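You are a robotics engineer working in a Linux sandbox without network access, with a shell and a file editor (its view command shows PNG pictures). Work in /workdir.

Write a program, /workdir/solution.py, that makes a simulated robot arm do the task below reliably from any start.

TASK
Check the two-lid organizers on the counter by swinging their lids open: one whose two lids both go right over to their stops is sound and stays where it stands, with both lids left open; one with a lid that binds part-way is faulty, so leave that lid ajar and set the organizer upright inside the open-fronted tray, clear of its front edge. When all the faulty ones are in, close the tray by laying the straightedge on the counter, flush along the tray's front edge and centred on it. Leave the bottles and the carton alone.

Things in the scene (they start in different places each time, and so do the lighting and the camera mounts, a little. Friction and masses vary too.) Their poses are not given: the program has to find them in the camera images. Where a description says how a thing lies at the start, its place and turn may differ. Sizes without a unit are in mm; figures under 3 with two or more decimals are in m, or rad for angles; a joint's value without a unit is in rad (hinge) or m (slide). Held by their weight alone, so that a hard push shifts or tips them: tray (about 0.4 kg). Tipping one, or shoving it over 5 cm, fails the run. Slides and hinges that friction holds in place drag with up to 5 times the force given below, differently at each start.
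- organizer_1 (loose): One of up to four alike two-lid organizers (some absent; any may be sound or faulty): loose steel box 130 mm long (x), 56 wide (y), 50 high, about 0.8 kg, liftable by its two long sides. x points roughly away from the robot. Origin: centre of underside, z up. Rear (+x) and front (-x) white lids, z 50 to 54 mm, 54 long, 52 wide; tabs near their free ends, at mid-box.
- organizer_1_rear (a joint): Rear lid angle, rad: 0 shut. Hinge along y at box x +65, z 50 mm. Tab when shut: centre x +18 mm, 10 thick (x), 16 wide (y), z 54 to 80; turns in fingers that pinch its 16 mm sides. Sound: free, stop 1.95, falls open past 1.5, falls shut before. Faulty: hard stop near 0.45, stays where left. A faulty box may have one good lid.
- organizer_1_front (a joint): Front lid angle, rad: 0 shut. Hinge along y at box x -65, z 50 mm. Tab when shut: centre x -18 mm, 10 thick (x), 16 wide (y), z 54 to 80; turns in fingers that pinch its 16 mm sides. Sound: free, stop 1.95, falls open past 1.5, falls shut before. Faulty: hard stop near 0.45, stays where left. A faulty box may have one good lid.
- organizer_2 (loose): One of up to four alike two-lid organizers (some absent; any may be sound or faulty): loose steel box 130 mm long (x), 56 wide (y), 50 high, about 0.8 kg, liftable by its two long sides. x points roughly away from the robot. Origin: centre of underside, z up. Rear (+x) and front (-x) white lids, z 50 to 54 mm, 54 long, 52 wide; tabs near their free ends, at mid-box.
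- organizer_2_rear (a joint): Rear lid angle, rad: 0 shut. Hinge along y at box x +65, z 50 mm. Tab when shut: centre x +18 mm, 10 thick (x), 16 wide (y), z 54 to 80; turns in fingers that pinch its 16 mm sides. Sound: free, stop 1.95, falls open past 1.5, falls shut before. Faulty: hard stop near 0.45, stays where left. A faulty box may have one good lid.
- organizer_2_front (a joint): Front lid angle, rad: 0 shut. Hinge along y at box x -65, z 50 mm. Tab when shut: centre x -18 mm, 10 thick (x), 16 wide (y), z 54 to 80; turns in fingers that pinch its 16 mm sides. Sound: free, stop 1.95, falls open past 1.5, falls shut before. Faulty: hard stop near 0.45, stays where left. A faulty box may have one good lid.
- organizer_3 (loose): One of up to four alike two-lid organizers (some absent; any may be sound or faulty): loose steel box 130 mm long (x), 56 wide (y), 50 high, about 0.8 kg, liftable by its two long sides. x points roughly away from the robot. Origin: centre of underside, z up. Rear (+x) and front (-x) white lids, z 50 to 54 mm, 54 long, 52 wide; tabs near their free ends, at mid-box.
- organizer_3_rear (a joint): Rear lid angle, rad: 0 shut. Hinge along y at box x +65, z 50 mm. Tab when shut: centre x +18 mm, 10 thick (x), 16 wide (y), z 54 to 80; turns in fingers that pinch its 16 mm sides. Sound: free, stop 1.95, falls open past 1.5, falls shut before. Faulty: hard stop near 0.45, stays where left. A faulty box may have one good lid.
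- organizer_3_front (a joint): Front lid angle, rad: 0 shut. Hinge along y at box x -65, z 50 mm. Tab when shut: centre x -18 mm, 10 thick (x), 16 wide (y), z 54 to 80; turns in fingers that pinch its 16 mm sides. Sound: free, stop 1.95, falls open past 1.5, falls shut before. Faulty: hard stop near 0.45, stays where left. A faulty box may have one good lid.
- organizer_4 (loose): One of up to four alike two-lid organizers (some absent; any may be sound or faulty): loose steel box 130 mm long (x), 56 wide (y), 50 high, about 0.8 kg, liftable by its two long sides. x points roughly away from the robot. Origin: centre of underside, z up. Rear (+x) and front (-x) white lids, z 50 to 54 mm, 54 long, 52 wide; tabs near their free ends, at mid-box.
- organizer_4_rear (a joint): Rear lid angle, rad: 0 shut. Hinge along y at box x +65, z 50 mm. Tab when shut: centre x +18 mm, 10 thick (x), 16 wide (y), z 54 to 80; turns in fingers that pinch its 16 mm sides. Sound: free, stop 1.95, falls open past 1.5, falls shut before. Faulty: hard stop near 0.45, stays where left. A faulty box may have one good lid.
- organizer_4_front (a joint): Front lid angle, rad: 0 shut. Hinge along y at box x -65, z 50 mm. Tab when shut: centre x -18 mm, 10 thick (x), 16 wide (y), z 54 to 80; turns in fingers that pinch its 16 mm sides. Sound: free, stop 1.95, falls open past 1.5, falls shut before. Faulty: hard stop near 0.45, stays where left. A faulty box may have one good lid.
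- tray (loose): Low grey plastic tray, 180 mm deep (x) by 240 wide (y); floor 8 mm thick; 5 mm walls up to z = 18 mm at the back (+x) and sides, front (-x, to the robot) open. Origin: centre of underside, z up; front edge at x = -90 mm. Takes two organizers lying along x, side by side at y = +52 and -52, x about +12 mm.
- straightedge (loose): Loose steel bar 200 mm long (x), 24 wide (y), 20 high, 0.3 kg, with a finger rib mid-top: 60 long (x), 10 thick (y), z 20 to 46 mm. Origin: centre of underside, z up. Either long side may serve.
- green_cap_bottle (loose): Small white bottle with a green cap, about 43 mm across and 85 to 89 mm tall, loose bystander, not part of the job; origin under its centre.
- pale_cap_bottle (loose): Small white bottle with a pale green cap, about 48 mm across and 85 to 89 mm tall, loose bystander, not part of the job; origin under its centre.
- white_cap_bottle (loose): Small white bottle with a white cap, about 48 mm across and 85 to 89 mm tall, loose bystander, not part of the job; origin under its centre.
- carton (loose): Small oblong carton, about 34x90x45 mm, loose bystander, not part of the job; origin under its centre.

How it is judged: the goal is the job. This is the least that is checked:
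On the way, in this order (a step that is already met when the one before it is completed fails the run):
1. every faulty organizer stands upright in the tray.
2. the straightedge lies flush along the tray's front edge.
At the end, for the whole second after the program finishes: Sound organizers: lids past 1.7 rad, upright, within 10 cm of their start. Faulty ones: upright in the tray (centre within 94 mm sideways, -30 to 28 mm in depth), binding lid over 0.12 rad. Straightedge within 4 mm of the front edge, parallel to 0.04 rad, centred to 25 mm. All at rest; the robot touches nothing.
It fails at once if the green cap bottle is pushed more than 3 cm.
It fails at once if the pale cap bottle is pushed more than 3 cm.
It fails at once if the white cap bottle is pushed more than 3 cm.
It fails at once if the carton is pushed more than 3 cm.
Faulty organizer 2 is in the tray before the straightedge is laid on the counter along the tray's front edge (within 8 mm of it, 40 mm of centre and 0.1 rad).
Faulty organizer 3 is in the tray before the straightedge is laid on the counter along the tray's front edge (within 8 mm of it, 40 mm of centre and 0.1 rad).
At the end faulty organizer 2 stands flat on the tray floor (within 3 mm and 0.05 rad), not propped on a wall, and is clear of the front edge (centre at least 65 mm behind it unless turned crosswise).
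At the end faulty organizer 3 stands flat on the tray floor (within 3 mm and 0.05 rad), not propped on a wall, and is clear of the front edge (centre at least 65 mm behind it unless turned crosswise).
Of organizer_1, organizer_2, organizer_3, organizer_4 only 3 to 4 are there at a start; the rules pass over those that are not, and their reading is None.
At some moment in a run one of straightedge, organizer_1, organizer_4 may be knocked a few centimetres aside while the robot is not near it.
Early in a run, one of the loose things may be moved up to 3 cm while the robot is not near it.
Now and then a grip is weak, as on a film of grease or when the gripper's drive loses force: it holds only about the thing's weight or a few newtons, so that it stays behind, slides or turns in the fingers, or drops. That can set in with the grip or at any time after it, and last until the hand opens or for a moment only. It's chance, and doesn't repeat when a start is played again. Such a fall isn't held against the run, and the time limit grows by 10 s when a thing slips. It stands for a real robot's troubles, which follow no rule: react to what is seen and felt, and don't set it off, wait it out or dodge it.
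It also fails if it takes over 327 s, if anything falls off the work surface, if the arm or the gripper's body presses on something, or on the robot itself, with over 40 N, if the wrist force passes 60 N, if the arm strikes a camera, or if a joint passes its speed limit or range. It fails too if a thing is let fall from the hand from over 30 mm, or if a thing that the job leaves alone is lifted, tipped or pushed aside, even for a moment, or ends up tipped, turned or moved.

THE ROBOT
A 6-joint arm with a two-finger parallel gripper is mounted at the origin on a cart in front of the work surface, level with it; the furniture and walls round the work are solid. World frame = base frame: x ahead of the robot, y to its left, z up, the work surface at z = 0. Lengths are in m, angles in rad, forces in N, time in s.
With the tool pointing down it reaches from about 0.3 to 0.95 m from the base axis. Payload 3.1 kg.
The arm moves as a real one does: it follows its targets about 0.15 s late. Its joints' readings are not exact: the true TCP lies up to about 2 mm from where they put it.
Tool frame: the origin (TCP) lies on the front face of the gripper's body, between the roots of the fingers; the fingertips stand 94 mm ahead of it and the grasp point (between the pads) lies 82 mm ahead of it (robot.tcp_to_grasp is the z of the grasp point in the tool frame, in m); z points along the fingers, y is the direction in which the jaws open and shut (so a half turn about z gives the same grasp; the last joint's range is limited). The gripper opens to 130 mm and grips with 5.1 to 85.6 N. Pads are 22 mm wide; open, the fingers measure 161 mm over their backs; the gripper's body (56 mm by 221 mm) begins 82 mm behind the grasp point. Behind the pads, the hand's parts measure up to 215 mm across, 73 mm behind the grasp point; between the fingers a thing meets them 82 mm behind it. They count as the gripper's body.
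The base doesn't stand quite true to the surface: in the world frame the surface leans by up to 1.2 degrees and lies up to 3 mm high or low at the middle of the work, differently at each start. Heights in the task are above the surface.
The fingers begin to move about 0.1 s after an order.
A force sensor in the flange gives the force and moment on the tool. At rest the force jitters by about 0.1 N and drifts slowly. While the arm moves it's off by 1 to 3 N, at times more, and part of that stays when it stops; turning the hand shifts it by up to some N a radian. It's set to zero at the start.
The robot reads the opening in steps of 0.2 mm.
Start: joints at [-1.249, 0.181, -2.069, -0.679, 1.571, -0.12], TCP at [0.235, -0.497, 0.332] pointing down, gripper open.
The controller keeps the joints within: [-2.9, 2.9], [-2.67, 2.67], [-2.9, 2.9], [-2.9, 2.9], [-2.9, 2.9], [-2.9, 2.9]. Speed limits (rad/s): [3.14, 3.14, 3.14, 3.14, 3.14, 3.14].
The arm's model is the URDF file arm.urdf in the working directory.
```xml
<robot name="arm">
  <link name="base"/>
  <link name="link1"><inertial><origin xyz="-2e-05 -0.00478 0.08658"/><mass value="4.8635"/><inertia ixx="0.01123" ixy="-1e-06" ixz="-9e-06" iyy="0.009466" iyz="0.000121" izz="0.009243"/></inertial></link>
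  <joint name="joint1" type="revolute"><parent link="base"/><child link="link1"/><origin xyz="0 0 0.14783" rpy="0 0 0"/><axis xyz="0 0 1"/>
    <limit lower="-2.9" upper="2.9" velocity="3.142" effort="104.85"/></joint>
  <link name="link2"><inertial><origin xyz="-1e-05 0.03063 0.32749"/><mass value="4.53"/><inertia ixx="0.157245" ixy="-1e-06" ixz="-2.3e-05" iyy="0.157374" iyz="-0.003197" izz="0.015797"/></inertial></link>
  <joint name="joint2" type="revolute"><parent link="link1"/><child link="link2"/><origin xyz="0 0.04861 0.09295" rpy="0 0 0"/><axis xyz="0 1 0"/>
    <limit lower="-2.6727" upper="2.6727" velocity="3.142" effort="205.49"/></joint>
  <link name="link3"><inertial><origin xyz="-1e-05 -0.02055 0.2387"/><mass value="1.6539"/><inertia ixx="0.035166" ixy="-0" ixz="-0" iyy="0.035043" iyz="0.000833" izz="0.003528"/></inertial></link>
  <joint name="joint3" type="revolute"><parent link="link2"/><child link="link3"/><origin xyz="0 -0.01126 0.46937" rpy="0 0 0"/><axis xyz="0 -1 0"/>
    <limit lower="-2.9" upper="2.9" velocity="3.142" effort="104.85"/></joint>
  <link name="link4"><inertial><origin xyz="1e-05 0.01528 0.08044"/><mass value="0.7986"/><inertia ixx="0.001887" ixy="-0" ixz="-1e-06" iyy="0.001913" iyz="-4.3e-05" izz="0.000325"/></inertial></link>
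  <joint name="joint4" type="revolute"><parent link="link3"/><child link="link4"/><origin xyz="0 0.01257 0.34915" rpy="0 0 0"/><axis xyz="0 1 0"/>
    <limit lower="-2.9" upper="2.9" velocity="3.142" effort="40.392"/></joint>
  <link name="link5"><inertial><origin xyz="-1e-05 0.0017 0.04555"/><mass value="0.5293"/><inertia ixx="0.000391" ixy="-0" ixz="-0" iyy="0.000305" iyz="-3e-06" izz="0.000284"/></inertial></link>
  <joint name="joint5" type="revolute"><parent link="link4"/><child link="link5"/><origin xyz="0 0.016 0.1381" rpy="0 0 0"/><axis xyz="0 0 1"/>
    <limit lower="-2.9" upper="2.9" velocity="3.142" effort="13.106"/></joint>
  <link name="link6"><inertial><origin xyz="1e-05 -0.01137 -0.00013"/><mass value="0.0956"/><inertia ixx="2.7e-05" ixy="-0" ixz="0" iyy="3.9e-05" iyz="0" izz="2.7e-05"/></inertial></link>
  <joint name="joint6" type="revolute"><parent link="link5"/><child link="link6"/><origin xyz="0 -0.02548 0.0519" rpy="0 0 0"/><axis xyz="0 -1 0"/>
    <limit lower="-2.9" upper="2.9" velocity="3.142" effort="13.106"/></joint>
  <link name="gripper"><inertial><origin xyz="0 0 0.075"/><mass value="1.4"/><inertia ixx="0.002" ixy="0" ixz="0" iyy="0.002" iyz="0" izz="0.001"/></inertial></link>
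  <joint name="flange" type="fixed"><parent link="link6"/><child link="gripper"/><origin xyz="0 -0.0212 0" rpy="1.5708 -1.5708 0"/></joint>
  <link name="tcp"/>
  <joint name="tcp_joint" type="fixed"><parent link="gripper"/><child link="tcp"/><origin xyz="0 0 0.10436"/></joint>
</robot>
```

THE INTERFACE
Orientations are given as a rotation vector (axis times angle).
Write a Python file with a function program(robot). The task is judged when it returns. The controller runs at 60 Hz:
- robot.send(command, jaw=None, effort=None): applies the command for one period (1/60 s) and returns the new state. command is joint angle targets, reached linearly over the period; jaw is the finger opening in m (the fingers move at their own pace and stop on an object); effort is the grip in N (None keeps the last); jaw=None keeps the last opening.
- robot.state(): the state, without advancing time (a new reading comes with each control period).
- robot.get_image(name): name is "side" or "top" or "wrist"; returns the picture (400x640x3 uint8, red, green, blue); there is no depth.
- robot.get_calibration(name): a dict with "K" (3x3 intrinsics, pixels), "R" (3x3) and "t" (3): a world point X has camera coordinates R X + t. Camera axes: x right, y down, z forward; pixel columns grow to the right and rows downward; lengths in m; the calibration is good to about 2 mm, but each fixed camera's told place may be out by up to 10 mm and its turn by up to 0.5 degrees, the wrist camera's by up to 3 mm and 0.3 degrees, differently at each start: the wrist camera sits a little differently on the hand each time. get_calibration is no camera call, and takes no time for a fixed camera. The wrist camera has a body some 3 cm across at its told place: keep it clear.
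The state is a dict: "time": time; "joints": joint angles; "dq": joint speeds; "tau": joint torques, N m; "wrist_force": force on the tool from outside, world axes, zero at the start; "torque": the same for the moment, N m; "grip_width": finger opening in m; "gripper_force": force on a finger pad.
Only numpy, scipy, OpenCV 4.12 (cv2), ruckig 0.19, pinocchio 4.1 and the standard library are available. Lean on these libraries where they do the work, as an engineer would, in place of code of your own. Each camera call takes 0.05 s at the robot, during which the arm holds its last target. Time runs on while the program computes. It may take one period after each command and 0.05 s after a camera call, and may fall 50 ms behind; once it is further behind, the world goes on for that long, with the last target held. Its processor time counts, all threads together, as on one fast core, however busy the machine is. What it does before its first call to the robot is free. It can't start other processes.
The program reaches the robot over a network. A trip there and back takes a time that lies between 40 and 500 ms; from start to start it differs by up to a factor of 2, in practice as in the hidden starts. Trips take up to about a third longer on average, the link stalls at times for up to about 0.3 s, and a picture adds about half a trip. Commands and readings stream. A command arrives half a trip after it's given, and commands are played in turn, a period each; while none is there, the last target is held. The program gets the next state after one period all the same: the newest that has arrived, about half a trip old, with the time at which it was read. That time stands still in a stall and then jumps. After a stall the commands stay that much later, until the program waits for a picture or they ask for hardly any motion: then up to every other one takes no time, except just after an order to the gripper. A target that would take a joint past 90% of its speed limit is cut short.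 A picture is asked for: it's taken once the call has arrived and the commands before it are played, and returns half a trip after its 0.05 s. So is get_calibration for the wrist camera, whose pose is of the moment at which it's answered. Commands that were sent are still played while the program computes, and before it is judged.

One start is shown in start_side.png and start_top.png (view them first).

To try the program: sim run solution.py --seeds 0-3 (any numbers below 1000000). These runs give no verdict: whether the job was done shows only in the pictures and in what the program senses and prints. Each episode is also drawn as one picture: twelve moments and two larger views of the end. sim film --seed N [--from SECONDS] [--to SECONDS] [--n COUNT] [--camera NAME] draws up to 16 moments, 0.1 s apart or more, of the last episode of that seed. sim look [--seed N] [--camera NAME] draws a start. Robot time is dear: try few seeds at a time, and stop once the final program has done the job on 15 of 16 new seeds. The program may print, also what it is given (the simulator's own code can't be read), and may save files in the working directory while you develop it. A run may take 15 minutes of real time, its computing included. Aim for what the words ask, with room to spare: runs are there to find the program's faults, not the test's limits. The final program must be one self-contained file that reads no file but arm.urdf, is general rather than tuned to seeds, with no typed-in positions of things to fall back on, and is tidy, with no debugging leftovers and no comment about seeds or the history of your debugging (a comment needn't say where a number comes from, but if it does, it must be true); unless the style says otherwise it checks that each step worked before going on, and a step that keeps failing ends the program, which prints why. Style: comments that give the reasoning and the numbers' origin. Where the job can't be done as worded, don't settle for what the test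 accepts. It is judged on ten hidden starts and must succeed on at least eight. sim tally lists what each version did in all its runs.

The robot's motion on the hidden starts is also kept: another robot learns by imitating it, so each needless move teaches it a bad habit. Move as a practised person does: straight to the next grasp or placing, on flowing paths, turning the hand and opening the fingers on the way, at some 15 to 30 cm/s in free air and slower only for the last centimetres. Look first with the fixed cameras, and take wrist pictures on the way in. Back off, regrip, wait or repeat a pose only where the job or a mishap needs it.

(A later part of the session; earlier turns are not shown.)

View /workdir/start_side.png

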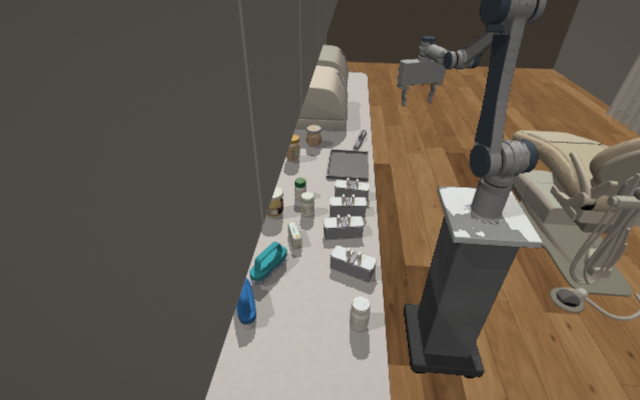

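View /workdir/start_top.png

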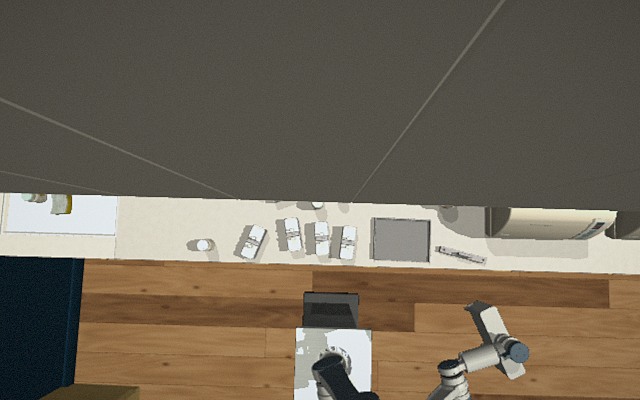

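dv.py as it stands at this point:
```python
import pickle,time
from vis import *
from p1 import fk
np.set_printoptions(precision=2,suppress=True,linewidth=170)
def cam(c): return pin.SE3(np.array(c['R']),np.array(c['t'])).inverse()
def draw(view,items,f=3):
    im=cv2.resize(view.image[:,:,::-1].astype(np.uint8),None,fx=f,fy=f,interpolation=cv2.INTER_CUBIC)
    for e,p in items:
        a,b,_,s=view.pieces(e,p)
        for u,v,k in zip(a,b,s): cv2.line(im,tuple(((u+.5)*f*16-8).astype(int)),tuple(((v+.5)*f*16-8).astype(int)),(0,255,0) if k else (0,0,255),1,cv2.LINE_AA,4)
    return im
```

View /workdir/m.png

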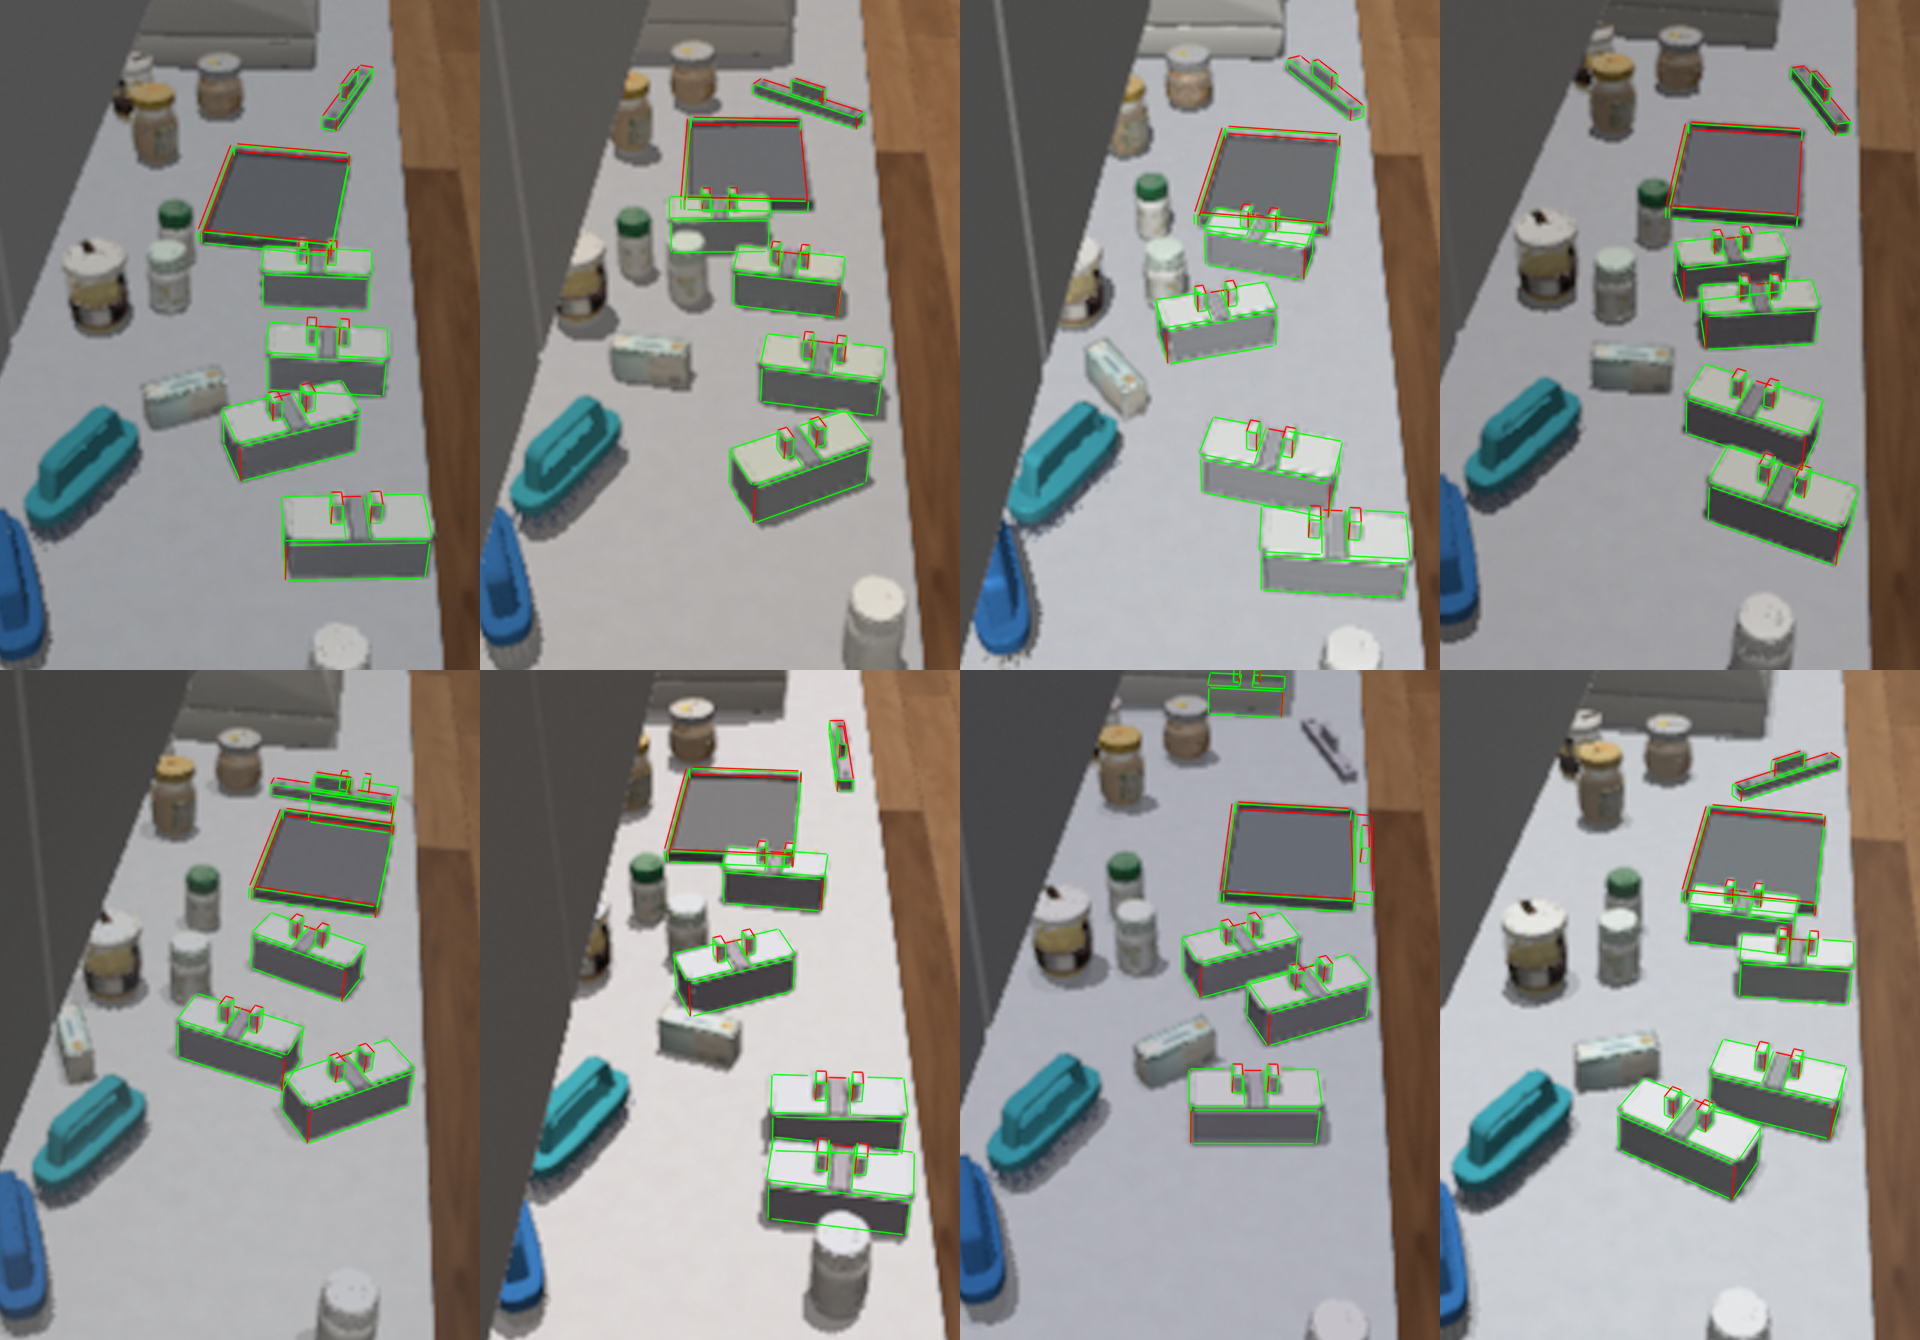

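```bash
cd /workdir; cat > a6.py <<'E'
from dv import *
G={0:[(.535,.04,0),(.49,.44,.1),(.555,.305,.4),(.52,.19,0),(.595,-.175,-.1),(.495,-.485,1.26)],
1:[(.525,.36,.5),(.54,.05,-.1),(.5,.22,-.1),(.635,-.07,.1),(.61,-.265,.05),(.515,-.46,2.59)],
2:[(.505,.47,0),(.565,.37,-.2),(.59,-.01,-.2),(.635,.15,.3),(.58,-.195,-.1),(.5,-.47,2.1)],
3:[(.5,.415,-.3),(.535,.3,-.3),(.54,.13,.2),(.58,.04,.3),(.59,-.215,0),(.475,-.45,1.96)],
4:[(.505,.265,.6),(.565,.03,-.4),(.63,.205,-.3),(.555,-.24,-.1),(.555,-.44,3.01)],
5:[(.5,.435,-.1),(.57,-.07,-.1),(.615,.125,.4),(.5,.345,0),(.63,-.26,-.05),(.47,-.445,1.61)],
6:[(.555,.335,.1),(.5,.16,.5),(.585,.085,.5),(.53,-.175,0),(.47,-.46,1.9)],
7:[(.595,.35,-.4),(.565,-.03,-.1),(.495,.065,0),(.51,.27,-.2),(.555,-.21,-.05),(.52,-.455,.7)]}
BOX=organizer_shape({FRONT:0,REAR:0}); ims=[]
for i in range(8):
    D=pickle.load(open(f'd/s{i:02d}.pkl','rb'))[0]
    m0=fk(D[2][3]['joints']).inverse()*cam(D[2][2]); m,_=calibrate_mount(D[2][1],D[2][2]['K'],m0,D[2][3]['grip_width'])
    V={}
    for k in (2,3,4,5):
        T=cam(D[k][2])*m0.inverse(); V[k]=View(D[k][1],D[k][2]['K'],T*m,[transform(T,p) for p in hand_cover(D[k][3]['grip_width'])])
    It={k:[] for k in V}; P=[]
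    for j,g in enumerate(G[i]):
        B=[TRAY,BAR][j-len(G[i])+2] if j>=len(G[i])-2 else BOX
        for k,v in V.items():
            p=pose_at(g[0],g[1],0,g[2]); e=outline(B,p,v)
            if v.support(e,p)[1]<.5: continue
            t=time.time();s,f,p=locate(v,B,p,reach=.04,turn=.2); It[k].append((outline(B,p,v),p))
            print(i,j,k,'sup %.2f seen %.2f'%(s,f),p.translation*1000,np.degrees(pin.rpy.matrixToRpy(p.rotation)),'%.2f'%(time.time()-t))
            if f>.7 and k>2:P.append(p.translation*1000)
    P=np.array(P);A=np.c_[np.ones(len(P)),P[:,0]-550,P[:,1]];c=np.linalg.lstsq(A,P[:,2])[0];print('plane',c[0],np.degrees(c[1:]),'res',P[:,2]-A@c)
    ims+=[draw(V[k],It[k])[:880] for k in (3,4,5)]
cv2.imwrite('m.png',np.vstack([ims[6],ims[8]]));cv2.imwrite('m2.png',np.vstack([ims[12],ims[14]]))
E
OMP_NUM_THREADS=1 python3 a6.py
```

View /workdir/m.png

View /workdir/m2.png

```text
0 0 4 sup 0.65 seen 0.89 [537.38  21.26   1.21] [0.14 0.11 0.49] 0.14
0 0 5 sup 0.84 seen 0.71 [538.62  19.65  -0.21] [0.18 0.1  0.49] 0.13
0 1 5 sup 0.77 seen 0.88 [488.58 432.85   3.29] [ 0.28 -0.31  4.85] 0.06
0 2 5 sup 0.73 seen 1.00 [558.47 295.27   1.97] [-0.01  0.12 24.16] 0.06
0 3 4 sup 0.73 seen 0.89 [519.92 181.56   2.25] [ 0.19 -0.07 -0.16] 0.06
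0 3 5 sup 0.71 seen 0.87 [520.36 179.99  -2.37] [ 0.64 -0.02 -0.31] 0.07
0 4 3 sup 0.88 seen 1.00 [ 592.52 -192.18   -1.41] [ 0.34  0.25 -5.58] 0.18
0 4 4 sup 0.87 seen 0.67 [ 593.36 -193.95   -2.12] [ 0.38  0.17 -5.57] 0.11
0 5 2 sup 0.83 seen 0.95 [ 496.54 -513.27   -6.38] [-0.3  -0.02 73.02] 0.12
0 5 3 sup 0.78 seen 0.92 [ 493.99 -516.54   -7.44] [-0.26 -0.09 73.41] 0.05
plane -0.4634512953748097 [1.28 0.59] res [ 1.74  0.3   0.66 -0.8   1.52 -3.1   0.09 -0.4 ]
1 0 5 sup 0.79 seen 1.00 [524.55 359.19  -2.37] [ 0.07  0.41 30.03] 0.12
1 1 4 sup 0.74 seen 0.86 [542.38  48.26  -2.06] [ 0.07 -0.17 -6.65] 0.12
1 1 5 sup 0.80 seen 1.00 [543.04  47.4   -1.17] [-0.14  0.35 -6.1 ] 0.06
1 2 4 sup 0.70 seen 0.80 [500.66 225.44  -5.75] [-0.59  0.1  -8.05] 0.06
1 2 5 sup 0.77 seen 0.83 [503.05 222.67  -0.72] [-0.09  0.1  -7.43] 0.07
1 3 3 sup 0.75 seen 0.67 [634.37 -71.68  -3.71] [0.19 0.22 6.91] 0.12
1 3 4 sup 0.76 seen 0.91 [637.17 -71.86  -7.33] [0.24 0.19 8.22] 0.07
1 4 3 sup 0.87 seen 0.98 [ 604.47 -264.81   -1.59] [-0.11  1.08  5.  ] 0.10
1 4 4 sup 0.79 seen 0.53 [ 607.72 -263.67    0.31] [-0.31  0.62  5.37] 0.10
1 5 2 sup 0.85 seen 1.00 [ 519.03 -453.32   -4.4 ] [ -0.19  -0.04 148.21] 0.12
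1 5 3 sup 0.81 seen 0.99 [ 513.68 -460.86   -1.23] [  0.13  -0.16 148.96] 0.05
plane -2.842820647256539 [-1.59 -0.18] res [ 0.89  0.72  1.63 -3.56  1.52 -2.3   1.93 -0.83]
2 0 5 sup 0.75 seen 0.90 [491.78 460.67  -1.26] [ 0.09  0.05 -1.76] 0.12
2 1 5 sup 0.79 seen 1.00 [552.96 353.96  -1.89] [ 0.19  0.13 -9.31] 0.07
2 2 4 sup 0.80 seen 1.00 [575.1  -34.9   -7.69] [  0.4   -0.1  -13.95] 0.13
2 3 4 sup 0.76 seen 0.98 [623.89 129.09  -6.66] [ 0.21  0.07 20.69] 0.07
2 3 5 sup 0.81 seen 0.85 [624.17 126.52  -2.86] [ 0.39 -0.22 20.48] 0.07
2 4 3 sup 0.71 seen 0.98 [ 560.93 -223.4    -0.18] [ 0.18  0.02 -4.81] 0.17
2 4 4 sup 0.90 seen 0.57 [ 562.6  -221.     -5.98] [ 0.02  0.12 -4.77] 0.11
2 5 2 sup 0.67 seen 0.93 [ 479.35 -506.94  -16.78] [ -0.28  -0.01 121.67] 0.10
2 5 3 sup 0.74 seen 0.83 [ 478.57 -515.53  -14.11] [  0.29   0.07 122.27] 0.05
plane -5.441991213496382 [0.68 0.53] res [ 0.58  0.22 -2.22 -3.3   0.52  7.21 -3.01]
3 0 5 sup 0.77 seen 0.96 [502.02 412.11  -8.09] [ -0.12  -0.38 -16.55] 0.13
3 1 4 sup 0.86 seen 0.57 [534.55 304.87  -7.18] [  0.19   0.13 -17.55] 0.12
3 1 5 sup 0.72 seen 1.00 [535.89 301.47  -6.12] [  0.05  -0.08 -18.2 ] 0.06
3 2 4 sup 0.77 seen 0.97 [539.59 132.04  -8.24] [-0.59 -0.11 14.18] 0.07
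3 2 5 sup 0.74 seen 1.00 [541.36 129.12  -8.92] [ 0.36 -0.17 13.24] 0.07
3 3 4 sup 0.74 seen 0.97 [578.11  41.37  -3.73] [-0.06 -0.25 15.38] 0.06
3 3 5 sup 0.76 seen 1.00 [579.8   39.25  -6.85] [ 0.08 -0.07 15.04] 0.06
3 4 3 sup 0.86 seen 1.00 [ 583.01 -209.85   -5.92] [ 0.34 -0.69  0.87] 0.18
3 4 4 sup 0.88 seen 0.61 [ 583.51 -210.77   -6.55] [ 0.1  -0.32  0.77] 0.13
3 5 2 sup 0.88 seen 1.00 [ 477.63 -447.17  -13.04] [ -0.45  -0.02 111.97] 0.12
3 5 3 sup 0.90 seen 0.97 [ 475.44 -449.11  -10.03] [ -0.44   0.02 111.96] 0.05
plane -6.976714001523193 [2.22 0.06] res [ 0.3   1.09 -1.   -1.74  2.12 -1.07  0.    0.31]
4 0 4 sup 0.70 seen 0.74 [501.31 261.55   0.75] [ 0.12  0.05 32.64] 0.12
4 0 5 sup 0.74 seen 0.75 [504.46 260.53   2.95] [ 0.02 -0.09 33.13] 0.13
4 1 4 sup 0.75 seen 0.95 [561.29  24.85   1.55] [  0.07  -0.28 -20.69] 0.06
4 1 5 sup 0.77 seen 0.74 [561.17  22.75   0.92] [ -0.43  -0.07 -20.35] 0.07
4 2 4 sup 0.75 seen 0.98 [619.9  214.51  -0.1 ] [ -0.32   0.23 -14.93] 0.06
4 2 5 sup 0.73 seen 0.81 [621.05 213.56  -0.61] [ -0.17  -0.03 -14.69] 0.07
4 3 3 sup 0.94 seen 0.97 [ 544.21 -250.21    3.06] [-0.42  0.97 -4.91] 0.17
4 3 4 sup 0.90 seen 0.46 [ 547.38 -247.79    4.63] [-0.27  0.35 -4.68] 0.11
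4 4 2 sup 0.87 seen 1.00 [ 550.78 -442.81   -1.13] [ -0.04  -0.06 172.36] 0.11
4 4 3 sup 0.89 seen 1.00 [ 545.42 -450.93    1.17] [  0.3   -0.08 172.75] 0.05
plane 1.4033697211752132 [-1.12 -0.08] res [-1.26  1.    0.4  -0.24  0.14 -0.34  1.22 -0.91]
5 0 5 sup 0.73 seen 0.88 [501.47 441.85   0.51] [ 0.23  0.04 -5.53] 0.14
5 1 3 sup 0.74 seen 1.00 [566.56 -78.67  -5.74] [ 0.6   0.11 -7.81] 0.12
5 1 4 sup 0.77 seen 0.95 [565.95 -80.76  -7.8 ] [ 0.77  0.09 -7.52] 0.13
5 2 4 sup 0.75 seen 1.00 [612.35 122.63  -5.64] [ 0.43 -0.14 24.32] 0.09
5 2 5 sup 0.77 seen 0.91 [611.91 120.15  -0.93] [ 0.59 -0.12 24.18] 0.10
5 3 5 sup 0.75 seen 0.91 [502.01 347.3   -2.54] [ 0.27  0.07 -0.41] 0.07
5 4 3 sup 0.82 seen 0.61 [ 626.53 -273.58   -5.21] [ 0.26 -0.33 -3.02] 0.12
5 5 2 sup 0.84 seen 1.00 [ 461.17 -471.5   -11.64] [-0.28 -0.15 90.48] 0.12
5 5 3 sup 0.75 seen 0.73 [ 461.24 -468.98   -8.26] [-0.11  0.03 91.27] 0.05
plane -4.9151381773625715 [-0.26  0.55] res [ 0.96  0.   -2.04 -1.62  3.1  -1.17  0.76]
6 0 5 sup 0.79 seen 1.00 [551.95 332.76   0.93] [-0.02 -0.12  5.74] 0.13
6 1 4 sup 0.77 seen 0.79 [499.44 160.02   0.12] [ 0.21  0.2  27.02] 0.12
6 1 5 sup 0.69 seen 0.85 [500.67 157.18  -1.06] [ 0.31 -0.22 27.53] 0.07
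6 2 4 sup 0.78 seen 1.00 [581.19  85.27  -0.9 ] [ 0.31  0.15 26.93] 0.07
6 2 5 sup 0.70 seen 1.00 [581.57  83.77   1.96] [ 0.36  0.2  27.25] 0.09
6 3 3 sup 0.90 seen 0.95 [ 525.24 -178.01    1.91] [-0.26  1.   -1.34] 0.17
6 3 4 sup 0.85 seen 0.61 [ 526.56 -179.35    1.46] [-0.16  0.34 -1.31] 0.12
6 4 2 sup 0.84 seen 0.99 [ 474.6  -496.84   -0.63] [ -0.18  -0.08 110.47] 0.11
6 4 3 sup 0.83 seen 0.78 [ 472.4  -500.17   -0.  ] [  0.46   0.13 111.14] 0.05
plane 0.7049290816691767 [ 0.74 -0.08] res [ 0.66  0.29 -0.91 -1.9   0.95  1.29 -0.38]
7 0 5 sup 0.81 seen 0.98 [590.89 349.93  -0.84] [  0.12   0.12 -23.68] 0.13
7 1 4 sup 0.79 seen 0.98 [559.77 -37.07  -1.95] [ 0.5  -0.17 -3.89] 0.13
7 2 5 sup 0.78 seen 0.90 [494.09  57.25  -1.6 ] [0.53 0.22 0.86] 0.06
7 3 4 sup 0.72 seen 0.78 [504.86 270.87  -0.  ] [  0.52  -0.09 -12.58] 0.06
7 3 5 sup 0.71 seen 0.86 [507.43 269.1    1.18] [ -0.06  -0.08 -13.17] 0.06
7 4 3 sup 0.89 seen 0.97 [ 546.08 -220.17   -5.01] [ 0.72 -0.18 -3.09] 0.18
7 4 4 sup 0.87 seen 0.53 [ 547.4  -221.09   -4.85] [ 0.39  0.04 -3.09] 0.12
7 5 2 sup 0.90 seen 1.00 [ 507.42 -478.45  -10.44] [ 0.53 -0.11 39.49] 0.11
7 5 3 sup 0.89 seen 0.70 [ 507.69 -481.37   -6.43] [ 0.49  0.01 39.42] 0.06
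plane -2.672052769343821 [-0.91  0.51] res [-0.61  1.21 -0.32 -0.45  0.8  -0.45 -0.17]
```

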